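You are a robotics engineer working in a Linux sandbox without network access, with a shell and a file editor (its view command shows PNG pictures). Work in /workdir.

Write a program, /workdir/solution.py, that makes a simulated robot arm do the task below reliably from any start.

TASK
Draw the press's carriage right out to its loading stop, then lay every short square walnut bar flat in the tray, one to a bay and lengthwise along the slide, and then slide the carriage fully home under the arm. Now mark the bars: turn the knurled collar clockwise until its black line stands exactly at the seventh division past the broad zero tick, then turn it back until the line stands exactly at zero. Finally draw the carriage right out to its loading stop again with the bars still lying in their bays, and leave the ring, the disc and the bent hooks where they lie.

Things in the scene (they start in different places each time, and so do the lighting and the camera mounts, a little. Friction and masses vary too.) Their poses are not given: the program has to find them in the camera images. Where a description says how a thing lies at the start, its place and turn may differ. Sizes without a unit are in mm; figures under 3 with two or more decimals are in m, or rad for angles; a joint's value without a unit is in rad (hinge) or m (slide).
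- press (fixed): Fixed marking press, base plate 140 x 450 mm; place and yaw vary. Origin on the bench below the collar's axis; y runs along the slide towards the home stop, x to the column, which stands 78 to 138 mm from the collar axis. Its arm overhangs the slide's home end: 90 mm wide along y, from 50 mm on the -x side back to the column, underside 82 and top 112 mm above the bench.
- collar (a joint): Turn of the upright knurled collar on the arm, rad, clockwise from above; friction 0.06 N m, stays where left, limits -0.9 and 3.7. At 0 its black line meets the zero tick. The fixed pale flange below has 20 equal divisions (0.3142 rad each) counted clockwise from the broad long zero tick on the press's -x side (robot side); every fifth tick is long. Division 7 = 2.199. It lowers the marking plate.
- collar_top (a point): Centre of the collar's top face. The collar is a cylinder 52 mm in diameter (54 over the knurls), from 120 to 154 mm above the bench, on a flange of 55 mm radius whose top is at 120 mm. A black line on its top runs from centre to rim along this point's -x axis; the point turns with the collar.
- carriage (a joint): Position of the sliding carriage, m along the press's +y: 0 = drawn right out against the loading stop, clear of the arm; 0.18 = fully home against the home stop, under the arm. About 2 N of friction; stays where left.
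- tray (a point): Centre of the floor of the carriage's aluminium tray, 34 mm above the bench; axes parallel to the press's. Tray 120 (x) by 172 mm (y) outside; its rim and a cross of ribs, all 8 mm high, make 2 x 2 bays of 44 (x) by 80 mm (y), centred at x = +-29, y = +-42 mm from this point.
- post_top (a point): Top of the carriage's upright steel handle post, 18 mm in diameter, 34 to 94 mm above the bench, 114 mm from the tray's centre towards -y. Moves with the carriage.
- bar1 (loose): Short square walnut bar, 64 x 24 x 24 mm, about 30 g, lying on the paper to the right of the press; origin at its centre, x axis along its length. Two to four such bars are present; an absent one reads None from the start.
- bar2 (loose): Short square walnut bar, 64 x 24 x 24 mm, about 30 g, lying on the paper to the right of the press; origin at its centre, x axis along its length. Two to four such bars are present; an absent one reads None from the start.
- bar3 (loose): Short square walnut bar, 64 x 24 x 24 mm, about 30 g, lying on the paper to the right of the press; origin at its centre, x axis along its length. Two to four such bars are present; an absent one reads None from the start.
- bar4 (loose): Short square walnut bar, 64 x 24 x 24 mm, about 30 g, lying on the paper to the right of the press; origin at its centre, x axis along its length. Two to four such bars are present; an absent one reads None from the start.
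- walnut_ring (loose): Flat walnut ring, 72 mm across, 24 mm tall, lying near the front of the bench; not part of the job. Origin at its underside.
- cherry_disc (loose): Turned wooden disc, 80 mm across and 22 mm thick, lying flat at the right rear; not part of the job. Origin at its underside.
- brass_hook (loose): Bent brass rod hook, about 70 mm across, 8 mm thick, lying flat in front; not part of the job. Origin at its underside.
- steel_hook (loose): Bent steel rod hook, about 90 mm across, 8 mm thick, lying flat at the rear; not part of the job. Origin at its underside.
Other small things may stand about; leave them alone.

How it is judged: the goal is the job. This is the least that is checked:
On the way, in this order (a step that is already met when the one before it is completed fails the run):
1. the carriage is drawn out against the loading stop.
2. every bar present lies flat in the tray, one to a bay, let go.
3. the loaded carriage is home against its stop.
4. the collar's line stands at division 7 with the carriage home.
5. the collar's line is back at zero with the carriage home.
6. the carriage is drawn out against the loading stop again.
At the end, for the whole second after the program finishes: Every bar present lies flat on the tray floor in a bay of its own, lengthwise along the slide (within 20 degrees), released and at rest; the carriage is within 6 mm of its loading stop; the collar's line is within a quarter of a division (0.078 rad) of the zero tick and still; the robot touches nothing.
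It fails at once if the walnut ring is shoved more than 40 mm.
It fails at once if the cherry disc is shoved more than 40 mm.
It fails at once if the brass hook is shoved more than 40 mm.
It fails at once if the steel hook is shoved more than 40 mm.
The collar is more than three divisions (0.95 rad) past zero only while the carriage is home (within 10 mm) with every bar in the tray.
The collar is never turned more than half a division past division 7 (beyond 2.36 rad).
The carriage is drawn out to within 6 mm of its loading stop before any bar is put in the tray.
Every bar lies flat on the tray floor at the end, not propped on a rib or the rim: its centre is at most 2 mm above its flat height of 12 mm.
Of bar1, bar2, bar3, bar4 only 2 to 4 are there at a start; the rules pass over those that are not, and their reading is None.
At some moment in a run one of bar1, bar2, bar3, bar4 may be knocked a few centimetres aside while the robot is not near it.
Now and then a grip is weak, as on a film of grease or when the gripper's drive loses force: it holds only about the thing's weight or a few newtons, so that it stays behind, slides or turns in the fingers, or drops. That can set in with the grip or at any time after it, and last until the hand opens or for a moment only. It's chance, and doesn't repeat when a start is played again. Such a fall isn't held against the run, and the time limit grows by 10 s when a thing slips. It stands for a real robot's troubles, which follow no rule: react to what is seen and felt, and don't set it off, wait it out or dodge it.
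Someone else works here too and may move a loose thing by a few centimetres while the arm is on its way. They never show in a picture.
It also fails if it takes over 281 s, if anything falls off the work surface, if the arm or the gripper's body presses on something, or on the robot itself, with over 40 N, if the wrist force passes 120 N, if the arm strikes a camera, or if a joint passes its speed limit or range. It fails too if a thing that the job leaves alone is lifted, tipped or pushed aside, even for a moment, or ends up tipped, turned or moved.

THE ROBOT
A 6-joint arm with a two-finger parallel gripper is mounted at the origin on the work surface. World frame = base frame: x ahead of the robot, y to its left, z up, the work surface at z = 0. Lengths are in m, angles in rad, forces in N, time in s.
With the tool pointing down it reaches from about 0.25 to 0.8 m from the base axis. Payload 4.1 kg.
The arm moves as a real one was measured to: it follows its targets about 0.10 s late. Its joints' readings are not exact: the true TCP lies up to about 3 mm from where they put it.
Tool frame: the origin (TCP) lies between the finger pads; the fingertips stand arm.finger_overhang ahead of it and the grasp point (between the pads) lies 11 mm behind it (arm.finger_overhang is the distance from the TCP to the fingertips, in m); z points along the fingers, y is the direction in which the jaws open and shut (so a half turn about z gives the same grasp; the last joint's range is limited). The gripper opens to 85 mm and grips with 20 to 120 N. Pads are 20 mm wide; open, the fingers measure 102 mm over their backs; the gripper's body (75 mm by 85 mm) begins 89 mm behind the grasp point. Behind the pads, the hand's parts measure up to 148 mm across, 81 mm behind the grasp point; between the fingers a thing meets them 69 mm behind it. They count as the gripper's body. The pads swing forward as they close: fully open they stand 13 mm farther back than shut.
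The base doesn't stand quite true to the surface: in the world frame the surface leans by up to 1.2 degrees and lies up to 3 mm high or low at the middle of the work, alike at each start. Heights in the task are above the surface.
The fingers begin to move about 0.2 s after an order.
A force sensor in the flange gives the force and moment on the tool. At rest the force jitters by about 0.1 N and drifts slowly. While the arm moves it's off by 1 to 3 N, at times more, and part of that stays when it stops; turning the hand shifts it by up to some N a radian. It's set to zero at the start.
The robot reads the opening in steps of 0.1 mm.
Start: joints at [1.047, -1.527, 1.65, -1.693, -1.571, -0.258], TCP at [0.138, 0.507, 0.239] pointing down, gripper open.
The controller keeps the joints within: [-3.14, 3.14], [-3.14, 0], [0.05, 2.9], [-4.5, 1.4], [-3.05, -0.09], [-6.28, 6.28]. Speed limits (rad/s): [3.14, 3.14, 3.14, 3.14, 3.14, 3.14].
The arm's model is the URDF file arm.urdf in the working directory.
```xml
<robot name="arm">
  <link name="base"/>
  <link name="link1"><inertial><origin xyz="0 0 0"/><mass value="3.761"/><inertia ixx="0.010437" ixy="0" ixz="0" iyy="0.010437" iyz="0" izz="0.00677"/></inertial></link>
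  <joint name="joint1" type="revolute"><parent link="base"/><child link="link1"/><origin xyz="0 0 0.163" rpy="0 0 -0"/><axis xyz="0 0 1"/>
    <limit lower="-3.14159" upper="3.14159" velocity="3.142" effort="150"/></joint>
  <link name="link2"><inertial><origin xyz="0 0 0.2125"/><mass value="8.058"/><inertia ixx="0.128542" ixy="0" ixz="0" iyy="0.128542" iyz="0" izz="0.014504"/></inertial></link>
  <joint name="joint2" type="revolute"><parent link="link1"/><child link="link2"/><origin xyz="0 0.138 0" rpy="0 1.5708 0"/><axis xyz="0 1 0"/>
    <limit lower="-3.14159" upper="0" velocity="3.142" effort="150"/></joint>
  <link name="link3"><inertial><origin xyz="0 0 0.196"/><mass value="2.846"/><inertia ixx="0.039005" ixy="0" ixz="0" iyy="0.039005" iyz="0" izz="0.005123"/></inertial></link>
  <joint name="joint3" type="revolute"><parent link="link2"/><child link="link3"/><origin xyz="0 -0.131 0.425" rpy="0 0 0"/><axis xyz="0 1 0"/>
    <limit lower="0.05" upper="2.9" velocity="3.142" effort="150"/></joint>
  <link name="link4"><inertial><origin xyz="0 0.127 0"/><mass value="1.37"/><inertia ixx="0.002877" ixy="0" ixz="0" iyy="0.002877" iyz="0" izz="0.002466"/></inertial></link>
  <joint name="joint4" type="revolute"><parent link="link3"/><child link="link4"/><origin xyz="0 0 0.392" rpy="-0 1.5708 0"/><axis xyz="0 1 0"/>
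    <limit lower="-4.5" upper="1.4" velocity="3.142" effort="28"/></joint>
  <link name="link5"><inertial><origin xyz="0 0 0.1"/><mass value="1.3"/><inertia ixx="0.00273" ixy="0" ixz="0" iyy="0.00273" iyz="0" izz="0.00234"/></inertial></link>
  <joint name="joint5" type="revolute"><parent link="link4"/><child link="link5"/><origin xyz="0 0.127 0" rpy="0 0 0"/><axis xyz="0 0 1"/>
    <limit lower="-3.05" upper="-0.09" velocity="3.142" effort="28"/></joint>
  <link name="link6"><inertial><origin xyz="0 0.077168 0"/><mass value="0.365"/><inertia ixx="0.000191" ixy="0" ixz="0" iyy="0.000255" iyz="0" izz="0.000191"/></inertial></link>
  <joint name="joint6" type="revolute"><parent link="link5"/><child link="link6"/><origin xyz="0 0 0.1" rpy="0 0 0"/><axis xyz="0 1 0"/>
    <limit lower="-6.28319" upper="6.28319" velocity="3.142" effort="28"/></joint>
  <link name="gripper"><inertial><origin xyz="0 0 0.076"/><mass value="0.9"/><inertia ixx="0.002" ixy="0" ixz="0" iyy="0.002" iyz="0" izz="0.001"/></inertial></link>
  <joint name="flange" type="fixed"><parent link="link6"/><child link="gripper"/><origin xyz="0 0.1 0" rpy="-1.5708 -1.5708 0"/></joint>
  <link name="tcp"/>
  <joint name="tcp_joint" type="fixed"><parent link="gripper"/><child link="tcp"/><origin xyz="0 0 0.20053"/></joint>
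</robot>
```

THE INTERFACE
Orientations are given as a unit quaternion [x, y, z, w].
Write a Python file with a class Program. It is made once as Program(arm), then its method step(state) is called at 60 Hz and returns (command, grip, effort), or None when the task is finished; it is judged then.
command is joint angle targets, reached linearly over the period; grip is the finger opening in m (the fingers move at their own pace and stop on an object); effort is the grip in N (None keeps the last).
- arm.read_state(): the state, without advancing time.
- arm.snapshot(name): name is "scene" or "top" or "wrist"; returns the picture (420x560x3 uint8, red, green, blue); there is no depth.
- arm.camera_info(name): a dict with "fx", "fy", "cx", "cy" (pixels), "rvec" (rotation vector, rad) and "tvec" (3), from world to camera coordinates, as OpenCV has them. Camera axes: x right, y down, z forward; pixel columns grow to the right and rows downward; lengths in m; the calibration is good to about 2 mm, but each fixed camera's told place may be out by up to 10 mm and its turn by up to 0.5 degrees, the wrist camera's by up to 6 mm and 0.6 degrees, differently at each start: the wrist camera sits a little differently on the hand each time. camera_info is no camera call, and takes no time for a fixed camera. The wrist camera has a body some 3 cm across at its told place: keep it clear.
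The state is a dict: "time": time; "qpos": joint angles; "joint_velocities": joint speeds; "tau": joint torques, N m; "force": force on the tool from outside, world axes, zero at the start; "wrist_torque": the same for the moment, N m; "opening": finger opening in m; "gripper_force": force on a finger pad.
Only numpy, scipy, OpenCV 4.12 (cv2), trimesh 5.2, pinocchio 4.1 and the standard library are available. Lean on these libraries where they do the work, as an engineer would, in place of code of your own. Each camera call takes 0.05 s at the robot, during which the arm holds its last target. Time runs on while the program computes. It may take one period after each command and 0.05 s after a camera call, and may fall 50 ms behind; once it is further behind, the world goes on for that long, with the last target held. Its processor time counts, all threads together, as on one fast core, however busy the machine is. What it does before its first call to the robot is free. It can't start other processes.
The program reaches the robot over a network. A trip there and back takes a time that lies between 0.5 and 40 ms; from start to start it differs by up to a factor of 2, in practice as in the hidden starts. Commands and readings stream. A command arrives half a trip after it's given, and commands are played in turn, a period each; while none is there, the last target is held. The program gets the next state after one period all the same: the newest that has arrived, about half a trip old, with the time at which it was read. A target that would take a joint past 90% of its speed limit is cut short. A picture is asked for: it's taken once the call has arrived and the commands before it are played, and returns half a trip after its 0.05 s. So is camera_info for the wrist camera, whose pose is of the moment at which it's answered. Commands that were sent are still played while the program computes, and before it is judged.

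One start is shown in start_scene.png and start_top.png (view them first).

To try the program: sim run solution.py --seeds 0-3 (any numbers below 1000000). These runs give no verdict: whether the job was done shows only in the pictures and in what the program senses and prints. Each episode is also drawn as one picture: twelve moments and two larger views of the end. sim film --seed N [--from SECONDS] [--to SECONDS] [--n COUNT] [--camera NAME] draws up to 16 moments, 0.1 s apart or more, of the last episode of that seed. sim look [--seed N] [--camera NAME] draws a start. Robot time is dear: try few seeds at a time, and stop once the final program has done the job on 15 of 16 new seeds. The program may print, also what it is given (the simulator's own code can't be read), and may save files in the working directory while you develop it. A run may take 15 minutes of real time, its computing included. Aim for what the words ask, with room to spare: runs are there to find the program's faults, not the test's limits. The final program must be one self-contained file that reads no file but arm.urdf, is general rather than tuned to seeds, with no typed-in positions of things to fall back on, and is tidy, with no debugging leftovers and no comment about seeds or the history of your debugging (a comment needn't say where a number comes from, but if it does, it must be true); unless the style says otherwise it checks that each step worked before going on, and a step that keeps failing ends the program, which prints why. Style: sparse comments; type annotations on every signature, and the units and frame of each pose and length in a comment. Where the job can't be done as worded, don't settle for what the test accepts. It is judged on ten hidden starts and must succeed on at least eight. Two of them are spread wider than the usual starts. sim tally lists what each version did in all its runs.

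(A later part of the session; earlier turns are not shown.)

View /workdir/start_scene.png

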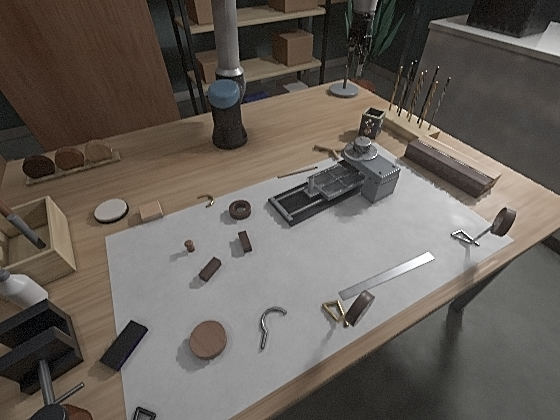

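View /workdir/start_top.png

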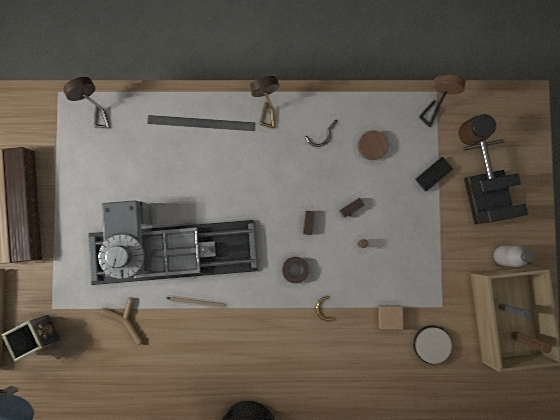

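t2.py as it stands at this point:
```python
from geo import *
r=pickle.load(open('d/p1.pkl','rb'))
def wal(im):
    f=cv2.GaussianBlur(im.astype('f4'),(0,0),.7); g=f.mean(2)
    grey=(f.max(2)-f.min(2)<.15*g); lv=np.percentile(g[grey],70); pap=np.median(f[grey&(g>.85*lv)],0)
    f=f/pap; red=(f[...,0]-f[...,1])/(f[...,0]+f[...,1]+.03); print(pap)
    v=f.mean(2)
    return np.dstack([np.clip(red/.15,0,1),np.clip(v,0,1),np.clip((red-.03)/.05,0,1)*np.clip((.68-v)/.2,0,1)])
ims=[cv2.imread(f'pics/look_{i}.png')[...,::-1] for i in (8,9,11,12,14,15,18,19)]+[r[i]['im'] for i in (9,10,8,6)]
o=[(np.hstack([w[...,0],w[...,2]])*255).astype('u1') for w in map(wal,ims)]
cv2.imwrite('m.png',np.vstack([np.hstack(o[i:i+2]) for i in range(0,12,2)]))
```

```bash
cd /workdir; cat > solution.py <<'E'
"""Load walnut bars into the marking press, mark them and draw the carriage out again.

Lengths are in m, angles in rad, forces in N. Poses are 4x4 matrices. Unless a comment says
otherwise they are in the press frame: origin on the bench below the collar, y towards the home
stop, z up from the bench.
"""
from collections import deque
from dataclasses import dataclass, replace
from itertools import product
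from typing import Any, Generator, Optional, Sequence

import cv2
import numpy as np
import pinocchio as pin
from scipy.optimize import least_squares
from scipy.spatial.transform import Rotation

Array = np.ndarray
Steps = Generator[None, None, Any]  # yields once per control period

RATE = 60  # Hz

# Press: m, press frame.
PLATE_HALF_WIDTH, PLATE_Y, PLATE_TOP = 0.070, (-0.330, 0.120), 0.012
FLANGE_TOP, COLLAR_TOP, COLLAR_RADIUS = 0.120, 0.154, 0.027
TICK_RADII = (0.0433, 0.054)  # ends of a short tick
TRAY_FLOOR, TRAY_RIM, POST_TOP = 0.034, 0.042, 0.094
OUT, HOME = 0.0, 0.18  # carriage positions; at HOME the tray's centre is below the collar
DIVISION = np.pi / 10  # rad

# Carriage: m, from the tray's centre along the press's axes.
TRAY_HALF = (0.060, 0.086)
BAY_HALF = (0.022, 0.040)
BAYS = ((0.029, 0.042), (0.029, -0.042), (-0.029, 0.042), (-0.029, -0.042))
POST_Y, POST_DIAMETER = -0.114, 0.018
TAB_END_Y = -0.130  # end of the pale tab that carries the post

# Bar: m, bar frame (origin at its centre, x along its length).
BAR_HALF = np.array([0.032, 0.012, 0.012])
BAR_CORNERS = np.array(list(product((-1, 1), repeat=3))) * BAR_HALF

# Hand: m.
FULL_OPEN, PAD_WIDTH, FINGER_THICKNESS = 0.085, 0.020, 0.0085
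GRASP_RISE = 0.005  # TCP above the centre of a held bar
CLEAR_Z, CARRY_Z = 0.185, 0.100  # TCP heights: clear of the whole press; carrying a bar
REACH = 0.82  # from the base axis


class Failure(Exception):
    """A step cannot be done; the message says why."""


# ---------------------------------------------------------------- geometry

def pose(position: Sequence[float], yaw: float = 0.0, pitch: float = 0.0, roll: float = 0.0) -> Array:
    """Pose from a position (m) and z-y-x angles (rad), all in one parent frame."""
    matrix = np.eye(4)
    matrix[:3, :3] = pin.rpy.rpyToMatrix(float(roll), float(pitch), float(yaw))
    matrix[:3, 3] = position
    return matrix


def hand_pose(position: Sequence[float], yaw: float, pitch: float = 0.0) -> Array:
    """TCP pose with the fingers down and the camera's side towards yaw."""
    return pose(position, yaw, pitch, np.pi)


def transform(matrix: Array, points: Array) -> Array:
    return points @ matrix[:3, :3].T + matrix[:3, 3]


def yaw_of(matrix: Array) -> float:
    return float(np.arctan2(matrix[1, 0], matrix[0, 0]))


def wrap(angle: float, period: float = 2 * np.pi) -> float:
    return (angle + period / 2) % period - period / 2


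def grid(xs: Array, ys: Array, z: float) -> Array:
    """Points (m) of a level plane, with x along the columns and y along the rows."""
    x, y = np.meshgrid(xs, ys)
    return np.dstack([x, y, np.full_like(x, z)])


def span(half: float, step: float) -> Array:
    count = round(half / step)
    return np.arange(-count, count + 1) * step


def box_kernel(offsets: Array, yaw: float, xs: Sequence[float], ys: Sequence[float]) -> Array:
    """Averaging kernel over the rectangle xs by ys (m) turned by yaw, on a square of offsets (m)."""
    x, y = np.meshgrid(offsets, offsets)
    u, v = x * np.cos(yaw) + y * np.sin(yaw), y * np.cos(yaw) - x * np.sin(yaw)
    inside = (u >= min(xs)) & (u <= max(xs)) & (v >= min(ys)) & (v <= max(ys))
    return (inside / inside.sum()).astype(np.float32)


def bay_centre(bay: int) -> Array:
    """Centre (m) of a bar lying in the bay, with the carriage drawn out."""
    return np.array([BAYS[bay][0], BAYS[bay][1] - HOME, TRAY_FLOOR + BAR_HALF[2]])


def press_height(points: Array) -> Array:
    """Height (m) of the press at each point's x and y, with the carriage drawn out."""
    x, y = points[..., 0], points[..., 1]
    on_plate = (abs(x) < PLATE_HALF_WIDTH) & (y > PLATE_Y[0]) & (y < PLATE_Y[1])
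    return np.select(
        [(abs(y) < 0.055) & (x > -0.055) & (x < 0.138),
         np.hypot(x, y + HOME - POST_Y) < POST_DIAMETER / 2,
         (abs(x) < TRAY_HALF[0]) & (abs(y + HOME) < TRAY_HALF[1]),
         on_plate & (abs(x) < TRAY_HALF[0]),
         on_plate],
        [FLANGE_TOP, POST_TOP, TRAY_RIM, 0.028, PLATE_TOP], 0.0)


# ---------------------------------------------------------------- pictures

@dataclass
class View:
    grey: Array
    colour: Array  # RGB as a share of the paper's
    walnut: Array  # 0 to 1: how much each pixel looks like dark wood
    focal: Array  # px
    centre: Array  # px
    camera: Array  # camera pose in the frame in which points are given

    @classmethod
    def of(cls, image: Array, info: dict, camera: Array) -> "View":
        rgb = cv2.GaussianBlur(image.astype(np.float32), (0, 0), 0.7)
        few = rgb[::4, ::4].reshape(-1, 3)
        few = few[np.ptp(few, axis=1) <= 0.15 * few.mean(axis=1)]
        level = few.mean(axis=1)
        colour = rgb / np.median(few[level >= 0.85 * np.percentile(level, 75)], axis=0)
        red, green, blue = cv2.split(colour)
        redness = (red - green) / (red + green + 0.1)
        darkness = (0.9 - (red + green + blue) / 3) / 0.5
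        walnut = np.clip((redness - 0.015) / 0.025, 0, 1) * np.clip(darkness, 0, 1)
        grey = cv2.cvtColor(image, cv2.COLOR_RGB2GRAY).astype(np.float32)
        return cls(grey, colour, walnut, np.array([info["fx"], info["fy"]]),
                   np.array([info["cx"], info["cy"]]), camera)

    def project(self, points: Array) -> Array:
        """Pixels of points (m)."""
        local = (points - self.camera[:3, 3]) @ self.camera[:3, :3]
        return local[..., :2] / local[..., 2:] * self.focal + self.centre

    def sample(self, layer: Array, points: Array) -> Array:
        """Values of a picture layer at a two-dimensional array of points (m)."""
        return pixels_at(layer, self.project(points))


def pixels_at(layer: Array, pixels: Array) -> Array:
    return cv2.remap(layer, pixels.astype(np.float32), None, cv2.INTER_LINEAR)


def camera_pose(info: dict) -> Array:
    """Told pose of a camera, world frame."""
    extrinsic = pose(np.ravel(info["tvec"]))
    extrinsic[:3, :3] = Rotation.from_rotvec(np.ravel(info["rvec"])).as_matrix()
    return np.linalg.inv(extrinsic)


# ---------------------------------------------------------------- seeing the press

def find_paper(top: View) -> Array:
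    """Outline (m) of the sheet of paper; the view and the result are in the world frame."""
    points = grid(0.55 + span(0.4, 0.004), span(0.8, 0.004), 0.0)
    colour = top.sample(top.colour, points)
    level = colour.mean(axis=2)
    pale = ((level > 0.6) & (np.ptp(colour, axis=2) < 0.1 * level)).astype(np.uint8)
    _, labels, stats, _ = cv2.connectedComponentsWithStats(
        cv2.morphologyEx(pale, cv2.MORPH_OPEN, np.ones((3, 3))))
    sheet = labels == 1 + np.argmax(stats[1:, cv2.CC_STAT_AREA])
    return cv2.convexHull(points[sheet][:, :2].astype(np.float32))


def find_press(top: View) -> Array:
    """Rough press pose from its dark plate; the view and the result are in the world frame."""
    step = 0.004
    points = grid(0.55 + span(0.45, step), 0.1 + span(0.65, step), PLATE_TOP)
    level = np.log(top.sample(top.colour, points).mean(axis=2) + 0.1)
    offsets = span(0.26, step)
    w, h = PLATE_HALF_WIDTH, (PLATE_Y[1] - PLATE_Y[0]) / 2
    best_score, best = 0.0, None
    for yaw in span(0.7, 0.025):
        sides = [((-w - 0.012, -w), (-w, -w + 0.009), (-h, h)), ((w, w + 0.012), (w - 0.009, w), (-h, 0.04))]
        kernels = [box_kernel(offsets, yaw, outer, ys) - box_kernel(offsets, yaw, inner, ys)
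                   for outer, inner, ys in sides]
        kernels.append(sum(box_kernel(offsets, yaw, (-w, w), (s * h, s * (h + 0.016))) / 2
                           - box_kernel(offsets, yaw, (-w, w), (s * h, s * (h - 0.016))) / 2 for s in (-1, 1)))
        score = np.prod([np.maximum(cv2.filter2D(level, -1, k), 0) for k in kernels], axis=0)
        _, peak, _, (column, row) = cv2.minMaxLoc(score)
        if peak > best_score:
            best_score, best = peak, pose([*points[row, column, :2], 0.0], yaw)
    if best_score < 0.005:
        raise Failure("the press was not found in the top picture")
    return best @ pose([0.0, -np.mean(PLATE_Y), 0.0])


def find_dial(view: View) -> tuple[Array, float]:
    """Shift (m) and turn (rad) of the flange's ring of ticks from where the view expects it."""
    step = 0.001
    axis = span(0.1, step)
    flat = view.sample(view.grey, grid(axis, axis, FLANGE_TOP))
    ground = cv2.morphologyEx(flat, cv2.MORPH_CLOSE, np.ones((5, 5)))
    lines = cv2.GaussianBlur(np.minimum((ground - flat) / (ground + 10), 0.4), (0, 0), 0.8)
    x, y = np.meshgrid(span(0.055, step), span(0.055, step))
    ring = (np.hypot(x, y) > TICK_RADII[0]) & (np.hypot(x, y) < TICK_RADII[1])
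    matches = []
    for turn in span(0.1, 0.02):
        ticks = np.exp(-(wrap(np.arctan2(y, x) - turn, DIVISION) / 0.025) ** 2)
        template = ((ticks - ticks[ring].mean()) * ring).astype(np.float32)
        _, peak, _, place = cv2.minMaxLoc(cv2.matchTemplate(lines, template, cv2.TM_CCORR))
        matches.append((peak, place, turn))
    _, place, turn = max(matches)
    return axis[np.array(place) + len(x) // 2], turn


def find_ticks(view: View) -> tuple[Array, Array]:
    """Inner ends of the short ticks that show: their points (m) and their pixels."""
    shift, turn = find_dial(view)
    step, search = 0.0001, 0.0025
    along, across = np.meshgrid(span(0.003, step), span(0.0025, step))
    template = cv2.GaussianBlur(-((along > 0) & (abs(across) < 0.00075)).astype(np.float32), (0, 0), 4)
    patch = grid(TICK_RADII[0] + span(0.003 + search, step), span(0.0025 + search, step), FLANGE_TOP)
    end = np.array([TICK_RADII[0], 0.0, FLANGE_TOP])
    points, pixels = [], []
    for angle in [k * DIVISION for k in range(20) if k % 5]:
        frame = pose([*shift, 0.0], angle + turn)
        match = cv2.matchTemplate(view.sample(view.grey, transform(frame, patch)), template,
                                  cv2.TM_CCOEFF_NORMED)
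        _, peak, _, place = cv2.minMaxLoc(match)
        offset = np.array(place) * step - search
        if peak > 0.75 and abs(offset).max() < search - step:
            points.append(transform(pose(np.zeros(3), angle), end))
            pixels.append(view.project(transform(frame, end + [*offset, 0.0])))
    return np.array(points), np.array(pixels)


@dataclass
class Sighting:
    view: View
    tcp: Array  # TCP pose, world frame
    points: Array  # tick ends, m, press frame
    pixels: Array


def calibrate(sightings: list[Sighting], press: Array, mount: Array) -> tuple[Array, Array, float]:
    """Refine the press pose (world frame) and the camera's mount (TCP frame); also the misfit in px."""
    spread = np.array([0.02, 0.02, 0.005, 0.05, 0.015, 0.015] + [0.004] * 3 + [0.008] * 3)

    def unpack(x: Array) -> tuple[Array, Array]:
        change = x * spread
        return press @ pose(change[:3], *change[3:6]), mount @ pose(change[6:9], *change[9:])

    def misfit(x: Array) -> Array:
        new_press, new_mount = unpack(x)
        to_press = np.linalg.inv(new_press)
        return np.concatenate([replace(s.view, camera=to_press @ s.tcp @ new_mount).project(s.points) - s.pixels
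                               for s in sightings]).ravel()

    fit = least_squares(lambda x: np.concatenate([misfit(x) / 0.4, x]), np.zeros(12), loss="soft_l1")
    return *unpack(fit.x), float(np.median(abs(misfit(fit.x))))


def read_carriage(view: View) -> Optional[float]:
    """Carriage position (m), from the ends of the tray and the tab against the dark plate."""
    step = 0.0005
    positions = np.arange(OUT - 0.012, HOME + 0.012, step)
    level = np.log(view.grey + 10)

    def contrast(edge_y: float, xs: Array, z: float) -> Array:
        def strip(offsets: Sequence[float]) -> Array:
            return np.mean([view.sample(level, grid(np.r_[-xs, xs], positions - HOME + edge_y + dy, z))
                            for dy in offsets], axis=0)
        rise = strip((0.0007, 0.0015, 0.003)) - strip((-0.0007, -0.0015, -0.003))
        return np.maximum(rise.mean(axis=1), 0)

    score = np.sqrt(contrast(-TRAY_HALF[1], np.array([0.024, 0.027, 0.030, 0.049, 0.052, 0.055]), TRAY_RIM)
                    * contrast(TAB_END_Y, np.linspace(0.011, 0.018, 5), TRAY_FLOOR))
    return float(positions[np.argmax(score)]) if score.max() > 0.12 else None


def read_collar(view: View) -> Optional[float]:
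    """Turn of the collar's line from the zero tick (rad, clockwise from above)."""
    radii, across = np.linspace(0.007, 0.023, 33), span(0.0045, 0.00015)
    level = np.log(view.grey + 10)

    def darkness(angle: float, offsets: Array) -> Array:
        return -view.sample(level, transform(pose(np.zeros(3), np.pi - angle), grid(radii, offsets, COLLAR_TOP)))

    def ridge(angle: float) -> float:
        left, middle, right = darkness(angle, np.array([-0.004, 0.0, 0.004]))
        return float(np.percentile(middle - np.maximum(left, right), 30))

    angle = max(np.arange(-1.2, 3.9, 0.03), key=ridge)
    if ridge(angle) < 0.12:
        return None
    for _ in range(3):
        dark = darkness(angle, across)
        ground = np.maximum(dark[:6].mean(axis=0), dark[-6:].mean(axis=0))
        weight = np.clip((dark - ground) / np.maximum(dark.max(axis=0) - ground, 1e-3) - 0.3, 1e-6, 0.4)
        angle -= np.arctan(np.polyfit(radii, across @ weight / weight.sum(axis=0), 1)[0])
    return float(angle)


# ---------------------------------------------------------------- seeing the bars

@dataclass
class Bar:
    state: Array  # centre x, y, z (m), then yaw, pitch, roll (rad)
    score: float  # 0 to 1: how well the picture bears it out

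    @property
    def centre(self) -> Array:
        return self.state[:3]

    @property
    def yaw(self) -> float:
        return float(self.state[3])

    @property
    def frame(self) -> Array:
        return pose(self.state[:3], *self.state[3:])

    def distance(self, other: "Bar") -> float:
        """Level distance (m) between two centres."""
        return float(np.linalg.norm(self.centre[:2] - other.centre[:2]))

    def bay(self) -> Optional[int]:
        """The bay in which the bar lies clear of the rim and the ribs, with the carriage drawn out."""
        corners = transform(self.frame, BAR_CORNERS)
        for bay in range(len(BAYS)):
            inside = (abs(corners - bay_centre(bay))[:, :2] < np.array(BAY_HALF) - 0.001).all()
            if inside and abs(wrap(self.yaw - np.pi / 2, np.pi)) < 0.25:
                return bay
        return None


def spot_bars(view: View, middle: Sequence[float], half: Sequence[float], z: float) -> list[Bar]:
    """Bar-shaped patches, best first, in a rectangle (middle and half size, m) at height z (m)."""
    step = 0.002
    points = grid(middle[0] + span(half[0], step), middle[1] + span(half[1], step), z)
    flat = view.sample(view.walnut, points)
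    offsets = span(0.05, step)
    yaws = np.arange(0, np.pi, np.pi / 18)
    scores = []
    for yaw in yaws:
        def mean(*boxes: tuple) -> Array:
            return cv2.filter2D(flat, -1, sum(box_kernel(offsets, yaw, *box) for box in boxes) / len(boxes))
        body = np.min([mean(((x, x + 0.02), (0.0, y))) for x in (-0.03, -0.01, 0.01) for y in (-0.01, 0.01)], axis=0)
        sides = mean(*[((-0.026, 0.026), (s * 0.017, s * 0.024)) for s in (-1, 1)])
        ends = mean(*[((s * 0.037, s * 0.044), (-0.01, 0.01)) for s in (-1, 1)])
        scores.append(body - 0.8 * sides - 0.5 * ends)
    score, best_yaw = np.max(scores, axis=0), np.argmax(scores, axis=0)
    bars = []
    while score.max() > 0.25:
        at = np.unravel_index(np.argmax(score), score.shape)
        bars.append(Bar(np.array([*points[at], yaws[best_yaw[at]], 0.0, 0.0]), float(score[at])))
        local = transform(np.linalg.inv(bars[-1].frame), points)
        score[(abs(local[..., 0]) < 0.04) & (abs(local[..., 1]) < 0.02)] = 0
    return bars


def trace_outline(view: View, frame: Array, reach: float) -> tuple[Array, Array, Array, Array]:
    """Look for the bar's edge within reach (m) of its expected outline.

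    Returns outline points (m, bar frame), their outward normals in the picture, the pixels at
    which the edge lies and whether an edge shows there.
    """
    corners = view.project(transform(frame, BAR_CORNERS))
    hull = cv2.convexHull(corners.astype(np.float32), returnPoints=False).ravel()
    points, normals = [], []
    for a, b in zip(hull, np.roll(hull, -1)):
        side = corners[b] - corners[a]
        count = int(np.linalg.norm(side) / 4)
        if count:
            normal = np.array([side[1], -side[0]]) / np.linalg.norm(side)
            normals += [normal * np.sign(normal @ (corners[a] - corners.mean(axis=0)))] * count
            points += list(np.linspace(BAR_CORNERS[a], BAR_CORNERS[b], count + 2)[1:-1])
    points, normals = np.array(points), np.array(normals)
    start = view.project(transform(frame, points))
    scale = view.focal[0] / np.linalg.norm(frame[:3, 3] - view.camera[:3, 3])
    offsets = span(reach * scale + 3, 0.25)
    rays = start[:, None] + offsets[:, None] * normals[:, None]
    walnut, colour = pixels_at(view.walnut, rays), pixels_at(view.colour, rays)
    fall = np.maximum(walnut[:, :-24] - walnut[:, 24:], 0)
    sharpness = np.linalg.norm(colour[:, 10:-14] - colour[:, 14:-10], axis=2)
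    best = np.argmax(fall * sharpness, axis=1)
    shows = fall[np.arange(len(best)), best] > 0.15
    return points, normals, start + offsets[12 + best, None] * normals, shows


def fit_bar(views: list[View], guess: Array, spread: Sequence[float]) -> Bar:
    """Fit a bar's outline in the views; guess and its spread are laid out as Bar.state."""
    def misfits(x: Array, traces: list[tuple]) -> list[Array]:
        frame = Bar(guess + x * spread, 0.0).frame
        return [np.where(shows, ((view.project(transform(frame, points)) - edge) * normals).sum(axis=1), 9.0)
                for view, (points, normals, edge, shows) in zip(views, traces)]

    x = np.zeros(6)
    for reach, slack in ((0.012, 4.0), (0.008, 2.0), (0.004, 1.0), (0.003, 0.7)):  # m, px
        traces = [trace_outline(view, Bar(guess + x * spread, 0.0).frame, reach) for view in views]
        x = least_squares(lambda x: np.concatenate([*misfits(x, traces), x]), x,
                          loss="cauchy", f_scale=slack, max_nfev=15).x
    return Bar(guess + x * spread, float(min(np.mean(abs(m) < 1.5) for m in misfits(x, traces))))


FLAT = (0.01, 0.01, 0.002, 0.3, 0.005, 0.005)  # spreads for fit_bar: m and rad
LEVEL = (0.01, 0.01, 0.01, 0.3, 0.005, 0.005)
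PROPPED = (0.01, 0.01, 0.01, 0.3, 0.3, 0.3)
HELD = (0.01, 0.002, 0.005, 0.02, 0.3, 0.02)
GOOD_FIT = 0.6


def fit_resting_bar(views: list[View], guess: Bar) -> Bar:
    """Fit a bar as lying level or, if that explains the views poorly, as propped up."""
    best = fit_bar(views, guess.state * [1, 1, 1, 1, 0, 0], LEVEL)
    if best.score < 0.85:
        for tilt in ((0.0, 0.0), (0.0, 0.4), (0.0, -0.4), (0.3, 0.0), (-0.3, 0.0)):
            propped = fit_bar(views, np.r_[best.state[:4], tilt], PROPPED)
            if propped.score > best.score + 0.05:
                best = propped
    return best


@dataclass
class Grasp:
    turn: float  # rad from the bar's length to the hand's x: 0 holds its sides, a quarter turn its ends
    shift: float  # m along the bar from its centre
    gap: float  # m between each open pad and the bar

    @property
    def width(self) -> float:
        """What the jaws close on (m)."""
        return 2 * BAR_HALF[0 if self.turn else 1]

    def tcp(self, bar: Bar) -> Array:
        centre = transform(bar.frame, np.array([self.shift, 0.0, 0.0]))
        yaw = wrap(bar.yaw + self.turn + np.pi / 2, np.pi) - np.pi / 2
        return hand_pose(centre + [0.0, 0.0, GRASP_RISE], yaw)


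def choose_grasp(view: View, bar: Bar) -> Grasp:
    """The plainest grasp whose fingers come down clear of other things and of the press."""
    def cost(grasp: Grasp) -> float:
        inner = grasp.width / 2 + grasp.gap
        ys = np.arange(inner, inner + FINGER_THICKNESS + 0.005, 0.001)
        feet = transform(grasp.tcp(bar), grid(span(PAD_WIDTH / 2 + 0.004, 0.001), np.r_[-ys, ys], 0.0))
        things = view.sample(view.walnut, feet) > 0.6
        blocked = things | (press_height(feet) > bar.centre[2] + 0.001)
        return 20 * blocked.mean() + 25 * abs(grasp.shift) - 50 * grasp.gap + 0.5 * grasp.turn

    options = [Grasp(0.0, shift, gap) for shift in span(0.021, 0.007) for gap in (0.009, 0.004)]
    return min(options + [Grasp(np.pi / 2, 0.0, gap) for gap in (0.008, 0.004)], key=cost)


# ---------------------------------------------------------------- the robot

class Robot:
    """Motions and pictures. Poses are in the frame `self.frame`, itself given in the world frame."""

    def __init__(self, arm: Any) -> None:
        self.model = pin.buildModelFromUrdf("arm.urdf")
        self.data = self.model.createData()
        self.tcp_id = self.model.getFrameId("tcp")
        self.arm = arm
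        self.frame = np.eye(4)
        self.state = arm.read_state()
        self.forces: deque[Array] = deque([np.array(self.state["force"])], maxlen=10)
        self.joints = np.array(self.state["qpos"])
        self.grip, self.effort = FULL_OPEN, 40.0
        self.wrist_info = arm.camera_info("wrist")
        self.mount = np.linalg.inv(self.forward(self.joints)) @ camera_pose(self.wrist_info)  # TCP frame

    def update(self, state: dict) -> None:
        self.state = state
        self.forces.append(np.array(state["force"]))

    def forward(self, joints: Array) -> Array:
        """TCP pose, world frame."""
        pin.framesForwardKinematics(self.model, self.data, np.asarray(joints))
        return self.data.oMf[self.tcp_id].homogeneous.copy()

    def inverse(self, tcp: Array, joints: Array) -> Optional[Array]:
        """Joint angles near the given ones that reach a TCP pose, if there are any."""
        goal = self.frame @ tcp
        for _ in range(12):
            error = pin.log6(pin.SE3(np.linalg.inv(self.forward(joints)) @ goal)).vector
            if np.linalg.norm(error) < 1e-6:
                inside = (joints > self.model.lowerPositionLimit + 0.1) & (joints < self.model.upperPositionLimit - 0.1)
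                return joints if inside.all() else None
            joints = joints + np.linalg.solve(pin.computeFrameJacobian(self.model, self.data, joints, self.tcp_id), error)
        return None

    @property
    def target(self) -> Array:
        return np.linalg.inv(self.frame) @ self.forward(self.joints)

    @property
    def tcp(self) -> Array:
        return np.linalg.inv(self.frame) @ self.forward(self.state["qpos"])

    def force(self, samples: int) -> Array:
        """Mean force (N) of the latest samples."""
        return np.mean(list(self.forces)[-samples:], axis=0) @ self.frame[:3, :3]

    def plan(self, goal: Array) -> Optional[Array]:
        """Joint angles at even steps along the straight line to a TCP pose, if it is within reach."""
        start = self.target
        begin, end = (np.r_[p[:3, 3], Rotation.from_matrix(p[:3, :3] @ np.diag([1, -1, -1])).as_euler("ZYX")]
                      for p in (start, goal))
        # Yaw is taken about a hand facing -y, so that the wrist never winds up.
        begin[3], end[3] = (wrap(v[3] + 0.7) - 0.7 for v in (begin, end))
        count = 2 + int(np.linalg.norm(end[:3] - begin[:3]) / 0.005 + np.linalg.norm(end[3:] - begin[3:]) / 0.04)
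        path = [self.joints]
        for v in np.linspace(begin, end, count)[1:]:
            path.append(self.inverse(pose(v[:3], v[3], v[4], v[5] + np.pi), path[-1]))
            if path[-1] is None:
                return None
        return np.array(path)

    def move(self, goal: Array, speed: float = 0.45, limit: Optional[float] = None,
             zero: Optional[Array] = None, spin: float = 1.8) -> Steps:
        """Move the TCP straight to goal at up to speed (m/s) and spin (rad/s at any joint).

        With a limit (N), stop and return True once the force against the motion passes it,
        counted from zero or else from the force at the outset.
        """
        path = self.plan(goal)
        if path is None:
            raise Failure(f"the point {np.round((self.frame @ goal)[:3, 3], 3)} is out of reach")
        travel = goal[:3, 3] - self.target[:3, 3]
        length = np.linalg.norm(travel)
        cruise = max(length / speed, abs(np.diff(path, axis=0)).max() * (len(path) - 1) / spin, 0.1)
        ramp = np.hanning(int(RATE * np.clip(1.5 * length / cruise + 0.5 * np.ptp(path, axis=0).max(), 0.2, 0.55)))
        pace = np.convolve(np.ones(int(np.ceil(cruise * RATE))), ramp)
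        zero = self.force(10) if zero is None else zero
        for share in np.cumsum(pace) / pace.sum():
            self.joints = np.array([np.interp(share, np.linspace(0, 1, len(path)), column) for column in path.T])
            yield
            if limit is not None and (zero - self.force(2)) @ travel > limit * length:
                self.joints = np.array(self.state["qpos"])
                return True
        return False

    def shift(self, offset: Sequence[float], **options: Any) -> Steps:
        """Move the TCP by an offset (m)."""
        return (yield from self.move(pose(offset) @ self.target, **options))

    def rise(self, z: float, **options: Any) -> Steps:
        """Move the TCP straight up to at least height z (m)."""
        if self.target[2, 3] < z - 0.001:
            yield from self.shift([0.0, 0.0, z - self.target[2, 3]], **options)

    def wait(self, seconds: float) -> Steps:
        for _ in range(round(seconds * RATE)):
            yield

    def settle(self) -> Steps:
        for _ in range(RATE // 2):
            yield
            if abs(self.state["qpos"] - self.joints).max() < 2e-4:
                break
        yield from self.wait(0.05)

    def jaws(self, opening: float, effort: float = 40.0) -> Steps:
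        """Order an opening (m) and wait until the fingers stand still."""
        self.grip, self.effort = opening, effort
        recent: deque[float] = deque(maxlen=8)
        for tick in range(2 * RATE):
            yield
            recent.append(self.state["opening"])
            if tick > 0.45 * RATE and np.ptp(recent) < 0.00025:
                break

    def holds(self, width: float) -> bool:
        """Whether the jaws are shut on something of about that width (m)."""
        return abs(self.state["opening"] - width) < 0.004

    def look(self) -> Steps:
        """Come to rest and return a View from the wrist camera."""
        yield from self.settle()
        return View.of(self.arm.snapshot("wrist"), self.wrist_info, self.tcp @ self.mount)

    def look_from_top(self) -> View:
        info = self.arm.camera_info("top")
        return View.of(self.arm.snapshot("top"), info, np.linalg.inv(self.frame) @ camera_pose(info))

    def camera_over(self, point: Sequence[float], z: float, yaw: float) -> Array:
        """TCP pose at height z (m) with the camera over a point (m), or as near as the arm reaches."""
        tcp = hand_pose([point[0], point[1], z], yaw)
        tcp[:2, 3] -= (tcp[:3, :3] @ self.mount[:3, 3])[:2]
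        return self.within_reach(tcp)

    def within_reach(self, tcp: Array) -> Array:
        """A TCP pose for looking, drawn towards the base if it is too far out."""
        world = self.frame @ tcp
        world[:2, 3] *= min(1.0, (REACH - 0.03) / np.linalg.norm(world[:2, 3]))
        return np.linalg.inv(self.frame) @ world


# ---------------------------------------------------------------- the job

class Program:
    def __init__(self, arm: Any) -> None:
        self.robot = Robot(arm)
        self.paper = np.zeros((0, 1, 2), np.float32)  # outline, m, world frame
        self.carriage = (OUT + HOME) / 2  # m, as last seen or felt
        self.bar_count = 2  # the least number of bars known to be present
        self.not_bars: list[Bar] = []
        self.job = self.run()

    def step(self, state: dict) -> Optional[tuple[Array, float, float]]:
        self.robot.update(state)
        try:
            next(self.job)
        except StopIteration:
            return None
        return self.robot.joints, self.robot.grip, self.robot.effort

    def report(self, message: str) -> None:
        print(f"{self.robot.state['time']:6.1f} s  {message}")

    def run(self) -> Steps:
        try:
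            yield from self.locate_press()
            yield from self.slide_carriage(OUT)
            yield from self.load_bars()
            yield from self.slide_carriage(HOME)
            yield from self.turn_collar(7 * DIVISION)
            yield from self.turn_collar(0.0)
            yield from self.slide_carriage(OUT)
            yield from self.load_bars()
            self.report("job done")
        except Failure as failure:
            self.report(f"stopped: {failure}")

    def locate_press(self) -> Steps:
        """Find the press from above, then refine its pose and the camera's mount on the flange's ticks."""
        robot = self.robot
        top = robot.look_from_top()
        self.paper = find_paper(top)
        robot.frame = rough_press = find_press(top)
        told_mount = robot.mount
        sightings = []
        # TCP x, y, z (m), yaw and pitch (rad); the pitched views tell the camera's height on the hand.
        stations = [(0.0, -0.02, 0.22, 1.5, 0.0), (-0.03, -0.01, 0.20, 1.5, 0.35), (-0.03, 0.08, 0.22, 0.0, 0.0),
                    (-0.03, -0.08, 0.22, 0.0, 0.0), (-0.02, 0.03, 0.20, -1.5, -0.35), (-0.01, 0.03, 0.20, -1.5, 0.3),
                    (-0.03, 0.02, 0.20, -1.5, 0.0)]
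        for x, y, z, yaw, pitch in stations:
            station = robot.within_reach(hand_pose([x, y, z], yaw, pitch))
            if robot.plan(station) is None:
                continue
            yield from robot.move(station)
            view = yield from robot.look()
            points, pixels = find_ticks(view)
            if len(points) >= 8:
                sightings.append(Sighting(view, robot.frame @ robot.tcp, points, pixels))
                robot.frame, robot.mount, misfit = calibrate(sightings, rough_press, told_mount)
        if len(sightings) < 4 or misfit > 0.8:
            raise Failure("the flange's ticks could not be measured")
        self.report(f"press found from {len(sightings)} views, misfit {misfit:.2f} px")

    def travel(self, goal: Array) -> Steps:
        """Take the empty hand to a TCP pose, keeping above the press when the way passes near it."""
        robot = self.robot
        way = np.linspace(robot.target[:3, 3], goal[:3, 3], 30)
        near_press = ((abs(way[:, 0]) < 0.22) & (way[:, 1] > -0.14)).any()
        z = max(goal[2, 3], CLEAR_Z if near_press else POST_TOP + 0.03)
        yield from robot.rise(min(z, CLEAR_Z), speed=0.3)
        yield from robot.move(pose([0.0, 0.0, z - goal[2, 3]]) @ goal)
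        if z > goal[2, 3]:
            yield from robot.move(goal, speed=0.3)

    # ---- carriage

    def see_carriage(self) -> Steps:
        robot = self.robot
        for x in (0.02, 0.06, -0.02):
            yield from self.travel(robot.camera_over([x, self.carriage - HOME - TRAY_HALF[1]], CLEAR_Z, 0.0))
            position = read_carriage((yield from robot.look()))
            if position is not None:
                self.carriage = position
                return
        raise Failure("the carriage could not be seen")

    def slide_carriage(self, stop: float) -> Steps:
        """Take the carriage by its post to OUT or HOME and see that it stays there."""
        robot = self.robot
        robot.grip = 0.042
        yield from self.see_carriage()
        for _ in range(4):
            felt = yield from self.push_post(stop)
            yield from self.see_carriage()
            self.report(f"carriage at {1000 * self.carriage:.1f} mm, stop {'felt' if felt else 'not felt'}")
            if abs(self.carriage - stop) < (0.004 if felt else 0.0015):
                return
        raise Failure("the carriage does not reach its stop")

    def push_post(self, stop: float) -> Steps:
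        """Grip the post and move it until the stop (m) is felt; return whether it was."""
        robot = self.robot
        way = 1.0 if stop == HOME else -1.0

        def at(position: float, z: float = POST_TOP - 0.014) -> Array:
            return hand_pose([0.0, position - HOME + POST_Y, z], 0.0)

        felt = False
        yield from robot.move(at(self.carriage, CLEAR_Z))
        yield from robot.move(at(self.carriage, POST_TOP + 0.02), speed=0.25)
        yield from robot.settle()
        if not (yield from robot.move(at(self.carriage), speed=0.05, limit=8.0)):
            yield from robot.settle()
            zero = robot.force(5)
            yield from robot.jaws(0.0, 20.0)
            if robot.holds(POST_DIAMETER):
                jammed = yield from robot.move(at(stop - way * 0.006), speed=0.08, limit=15.0, zero=zero)
                if not jammed:
                    felt = yield from robot.move(at(stop + way * 0.005), speed=0.006, limit=9.0, zero=zero)
                yield from robot.settle()
                self.carriage = float(np.clip(robot.tcp[1, 3] + HOME - POST_Y, OUT, HOME))
            yield from robot.jaws(0.042)
        return felt

    # ---- bars

    def survey(self) -> Steps:
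        """Return the bays that hold a well-laid bar, and the other bars, those on the press first."""
        robot = self.robot
        robot.grip = 0.06
        yield from self.travel(robot.camera_over([0.0, -HOME - 0.03], CLEAR_Z + 0.02, -np.pi / 2))
        view = yield from robot.look()
        filled, loose, seen = set(), [], []
        for spot in spot_bars(view, (0.0, -HOME), (0.13, 0.15), bay_centre(0)[2] + 0.004):
            if press_height(spot.centre) > 0:
                bar = fit_bar([view], np.r_[spot.centre[:2], bay_centre(0)[2], spot.state[3:]], FLAT)
                seen.append(spot)
                if bar.score > GOOD_FIT and bar.bay() is not None:
                    filled.add(bar.bay())
                else:
                    loose.append(spot)
        on_bench = []
        for spot in spot_bars(robot.look_from_top(), (0.0, -0.45), (0.5, 0.55), BAR_HALF[2]):
            place = transform(robot.frame, spot.centre)[:2]
            on_paper = cv2.pointPolygonTest(self.paper, tuple(place), True) > -0.06
            if on_paper and np.linalg.norm(place) < REACH and all(spot.distance(s) > 0.04 for s in seen):
                on_bench.append(spot)
        loose = [bar for bar in loose + on_bench if sum(bar.distance(n) < 0.025 for n in self.not_bars) < 2]
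        return filled, loose

    def load_bars(self) -> Steps:
        """Lay bars in the bays until none is left anywhere else."""
        for _ in range(14):
            filled, loose = yield from self.survey()
            self.report(f"{len(filled)} bars in their bays, {len(loose)} to see to")
            self.bar_count = max(self.bar_count, len(filled))
            if len(filled) == len(BAYS) or not loose:
                if len(filled) < self.bar_count:
                    raise Failure("a bar is missing")
                if abs(self.carriage - OUT) < 0.004:
                    return
            held = yield from self.pick(loose[0])
            if held is not None:
                self.bar_count = max(self.bar_count, len(filled) + 1)
                yield from self.place(held, next(bay for bay in range(len(BAYS)) if bay not in filled))
        raise Failure("the bars could not all be laid in the tray")

    def measure_bar(self, spot: Bar) -> Steps:
        """See a bar from two sides and end hovering over it; return it with a grasp, or None."""
        robot = self.robot
        for _ in range(3):
            z = CLEAR_Z if abs(spot.centre[0]) < 0.22 and spot.centre[1] > -0.26 else POST_TOP + 0.03
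            yield from self.travel(robot.camera_over(spot.centre, z, yaw_of(Grasp(0.0, 0.0, 0.0).tcp(spot))))
            above = yield from robot.look()
            fits = [fit_resting_bar([above], near)
                    for near in spot_bars(above, spot.centre, (0.11, 0.11), spot.centre[2] + 0.004)]
            fits = [fit for fit in fits if fit.score > GOOD_FIT and fit.bay() is None]
            if not fits:
                self.not_bars.append(spot)
                return None
            spot = min(fits, key=spot.distance)
            grasp = choose_grasp(above, spot)
            robot.grip = grasp.width + 2 * grasp.gap
            hover = pose([0.0, 0.0, 0.06]) @ grasp.tcp(spot)
            if z == CLEAR_Z or press_height(spot.centre) > 0 or abs(spot.centre[1] + HOME - POST_Y) < 0.12:
                yield from robot.move(pose([0.0, 0.0, z - hover[2, 3]]) @ hover)
            yield from robot.move(hover, speed=0.25)
            bar = fit_resting_bar([above, (yield from robot.look())], spot)
            if bar.score > GOOD_FIT and bar.distance(spot) < 0.008:
                return bar, grasp
            self.report("the bar is not where it was; looking again")
        return None

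    def see_held_bar(self, expected: Bar) -> Steps:
        """Refit a held bar. It is given and returned in the hand's level frame; None if it is gone."""
        robot = self.robot
        view = yield from robot.look()
        level = robot.tcp @ pose(np.zeros(3), roll=np.pi)
        spread = np.array(HELD)
        if abs(np.sin(expected.yaw)) > 0.5:
            spread = spread[[0, 1, 2, 3, 5, 4]]
        return fit_bar([replace(view, camera=np.linalg.inv(level) @ view.camera)], expected.state, spread)

    def pick(self, spot: Bar) -> Steps:
        """Lift a bar; return it in the hand's level frame (TCP, z up) with its grasp, or None."""
        robot = self.robot
        found = yield from self.measure_bar(spot)
        if found is None:
            self.report("no bar to take there")
            return None
        bar, grasp = found
        tcp = grasp.tcp(bar)
        yield from robot.move(pose([0.0, 0.0, 0.035]) @ tcp, speed=0.15)
        if (yield from robot.move(tcp, speed=0.04, limit=7.0)):
            self.report("the fingers met something on the way down")
            return None
        yield from robot.settle()
        yield from robot.jaws(0.0, 50.0)
        if robot.holds(grasp.width):
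            local = np.linalg.inv(tcp @ pose(np.zeros(3), roll=np.pi)) @ bar.frame
            heading = np.round(yaw_of(local) / (np.pi / 2)) * np.pi / 2
            expected = Bar(np.r_[local[:3, 3], heading, 0.0 if grasp.turn else bar.state[4], 0.0], 1.0)
            yield from robot.shift([0.0, 0.0, 0.02], speed=0.08)
            held = yield from self.see_held_bar(expected)
            if robot.holds(grasp.width) and held.centre[2] > expected.centre[2] - 0.004:
                return held, grasp
            if robot.holds(grasp.width):
                yield from robot.move(pose([0.0, 0.0, expected.centre[2] - held.centre[2]]) @ tcp, speed=0.03, limit=4.0)
        self.report("the grip did not hold")
        yield from robot.jaws(grasp.width + 2 * grasp.gap)
        return None

    def place(self, load: tuple[Bar, Grasp], bay: int) -> Steps:
        """Carry a held bar round the post, set it down in the bay and let go."""
        robot = self.robot
        held, grasp = load
        centre = bay_centre(bay)
        yaw = wrap(np.pi / 2 - held.yaw + np.pi / 2 + 0.1, np.pi) - np.pi / 2 - 0.1

        def seat(bar: Bar) -> Array:
            corners = transform(bar.frame, BAR_CORNERS)
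            offset = transform(pose(np.zeros(3), yaw), bar.centre)
            return hand_pose([*(centre - offset)[:2], TRAY_FLOOR - corners[:, 2].min()], yaw)

        start = robot.target[:3, 3]
        over_bay = seat(held)[:2, 3]
        post_y = POST_Y - HOME
        way = np.linspace(start[:2], over_bay, 40)
        route, z = [over_bay], CARRY_Z
        if np.linalg.norm(way - [0.0, post_y], axis=1).min() < 0.065:
            side = 0.115 * (1.0 if start[0] > 0.03 else -1.0)
            route = [np.array([side, post_y + 0.03]), np.array([side, over_bay[1]]), over_bay]
            if np.linalg.norm(np.linspace(start[:2], route[0], 40) - [0.0, post_y], axis=1).min() < 0.07:
                route, z = [over_bay], POST_TOP + 0.04
        yield from robot.rise(z, speed=0.2)
        for point in route:
            if robot.holds(grasp.width):
                yield from robot.move(hand_pose([*point, z], yaw), speed=0.35)
        if robot.holds(grasp.width):
            seen = yield from self.see_held_bar(held)
            held = seen if seen.score > 0.4 else held
            yield from robot.move(pose([0.0, 0.0, 0.02]) @ seat(held), speed=0.15)
            yield from robot.settle()
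            zero = robot.force(5)
            if not (yield from robot.move(pose([0.0, 0.0, 0.005]) @ seat(held), speed=0.035, limit=5.0, zero=zero)):
                yield from robot.move(pose([0.0, 0.0, -0.004]) @ seat(held), speed=0.01, limit=3.5, zero=zero)
            yield from robot.settle()
        if not robot.holds(grasp.width):
            self.report("the bar slipped out of the fingers")
        yield from robot.jaws(grasp.width + (0.008 if grasp.turn else 0.014))
        yield from robot.rise(CARRY_Z, speed=0.15)

    # ---- collar

    def see_collar(self) -> Steps:
        for _ in range(3):
            angle = read_collar((yield from self.robot.look()))
            if angle is not None:
                return angle
            yield from self.robot.move(pose(np.zeros(3), 0.0) @ self.robot.target)
        raise Failure("the collar's line could not be seen")

    def turn_collar(self, goal: float) -> Steps:
        """Turn the collar until its line, seen after letting go, stands at goal (rad, clockwise)."""
        robot = self.robot
        grip_z, open_jaws = COLLAR_TOP - 0.016, 0.075  # m

        def at(yaw: float, z: float = grip_z) -> Array:
            return hand_pose([0.0, 0.0, z], yaw)

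        robot.grip = open_jaws
        if np.linalg.norm(robot.target[:2, 3]) > 0.001:
            yield from self.travel(at(0.5, CLEAR_Z))
        angle = yield from self.see_collar()
        for _ in range(5):
            yaw = yaw_of(robot.target)
            if not -3.0 < yaw - (goal - angle) < 1.8:
                yield from robot.rise(CLEAR_Z)
                yaw = (goal - angle) / 2 - 0.6
                yield from robot.move(at(yaw, CLEAR_Z))
            if robot.target[2, 3] > grip_z + 0.001 and (yield from robot.move(at(yaw), speed=0.05, limit=8.0)):
                raise Failure("the fingers do not pass over the collar")
            yield from robot.jaws(0.0, 30.0)
            angle = yield from self.see_collar()
            for _ in range(4):
                error = goal - angle
                if abs(error) < 0.008 or not robot.holds(2 * COLLAR_RADIUS):
                    break
                turn = error - 0.15 * np.sign(error) if abs(error) > 0.3 else error
                yaw -= turn
                yield from robot.move(at(yaw), spin=0.9)
                before, angle = angle, (yield from self.see_collar())
                if abs(angle - before - turn) > 0.1:
                    self.report("the collar slips in the fingers")
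                    break
            yield from robot.jaws(open_jaws)
            yield from robot.wait(0.6)
            angle = yield from self.see_collar()
            self.report(f"collar at {angle / DIVISION:.2f} divisions")
            if abs(goal - angle) < 0.025:
                return
        raise Failure("the collar does not turn to its mark")
E
cat > hook.py <<'E'

import pickle as _pk, time as _t, os as _os
_P=Program
_fb=fit_bar
class _Arm:
    def __init__(s,a,p): s.a=a; s.p=p
    def __getattr__(s,n): return getattr(s.a,n)
    def snapshot(s,n):
        im=s.a.snapshot(n); r=s.p.robot
        s.p.shots.append(dict(n=n,im=im,t=r.state['time'],info=r.wrist_info if n=='wrist' else s.a.camera_info(n),frame=r.frame.copy(),mount=r.mount.copy(),tcp=r.tcp,op=r.state['opening'])); return im
class Program(_P):
    def __init__(s,arm):
        s.shots=[]; s.log=[]; s.msgs=[]; np.set_printoptions(precision=4,suppress=True,linewidth=160)
        super().__init__(_Arm(arm,s)); s.m0=s.robot.mount.copy()
    def report(s,m): s.msgs.append((s.robot.state['time'],m)); super().report(m)
    def locate_press(s):
        yield from super().locate_press()
        r=s.robot; print('   press',r.frame[:3,3],pin.rpy.matrixToRpy(r.frame[:3,:3].copy()),'mount',r.mount[:3,3]-s.m0[:3,3],pin.log3(s.m0[:3,:3].T@r.mount[:3,:3]))
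    def measure_bar(s,spot):
        f=yield from super().measure_bar(spot)
        if f: print('   bar',f[0].state,round(f[0].score,2),'spot',round(spot.score,2),round(spot.distance(f[0]),3),np.array([f[1].turn,f[1].shift,f[1].gap]))
        return f
    def see_held_bar(s,e):
        b=yield from super().see_held_bar(e); print('   held %.1f'%s.robot.state['time'],b.state,round(b.score,2),s.robot.state['opening'],round(s.robot.state['gripper_force'],1)); return b
    def save(s):
        n='d/run_%d.pkl'%(_t.time()*10%1e7); _pk.dump(dict(shots=s.shots,log=np.array(s.log),msgs=s.msgs),open(n,'wb')); print(n)
    def step(s,st):
        try: o=super().step(st)
        except Exception:
            import traceback; print(traceback.format_exc()); o=None
        r=s.robot; s.log.append([st['time'],*r.tcp[:3,3],yaw_of(r.tcp),*r.force(1),st['opening'],st['gripper_force']])
        if o is None: s.save()
        return o
E
cat > t3.py <<'E'
from solution import *
import pickle,time
np.set_printoptions(precision=3,suppress=True,linewidth=150)
r=pickle.load(open('d/p1.pkl','rb')); info=r[0]['c']
out=[]
for i in list(range(1,7))+list(range(8,20)):
    im=cv2.imread(f'pics/look_{i}.png')[...,::-1].copy(); t=time.process_time()
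    v=View.of(im,info,camera_pose(info)); pa=find_paper(v); P=find_press(v); t1=time.process_time()
    w=replace(v,camera=np.linalg.inv(P)@v.camera); bs=spot_bars(w,(0,-.45),(.5,.55),.012)
    bs=[b for b in bs if cv2.pointPolygonTest(pa,tuple(transform(P,b.centre)[:2]),True)>-.06 and np.linalg.norm(transform(P,b.centre)[:2])<REACH]
    print(i,P[:2,3],round(yaw_of(P),2),find_dial(w),np.array([b.score for b in bs]),round(t1-t,2),round(time.process_time()-t1,2))
    cv2.polylines(im,[v.project(np.c_[pa[:,0],np.zeros(len(pa))]).astype(int)],True,(0,0,255))
    cv2.polylines(im,[w.project(np.array([[-.07,-.33,.012],[.07,-.33,.012],[.07,.12,.012],[-.07,.12,.012]])).astype(int)],True,(0,255,0))
    for b in bs: cv2.polylines(im,[cv2.convexHull(w.project(transform(b.frame,BAR_CORNERS)).astype('i4'))],True,(255,0,0))
    out.append(im[50:350,:,::-1])
cv2.imwrite('m.png',np.vstack([np.hstack(out[i:i+3]) for i in range(0,18,3)]))
M,P=pickle.load(open('d/cal.pkl','rb'))
for x in r[2:11]:
    v=View.of(x['im'],x['c'],np.linalg.inv(P)@x['T']@M); print(read_carriage(v),read_collar(v),len(find_ticks(v)[0]))
vs=[View.of(x['im'],x['c'],np.linalg.inv(P)@x['T']@M) for x in r[9:11]]
for b in spot_bars(vs[0],(0,-.55),(.25,.25),.014):
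    t=time.process_time(); print(b,fit_bar(vs[:1],b.state,LEVEL),fit_bar(vs,b.state,LEVEL),time.process_time()-t)
E
python3 t3.py
```

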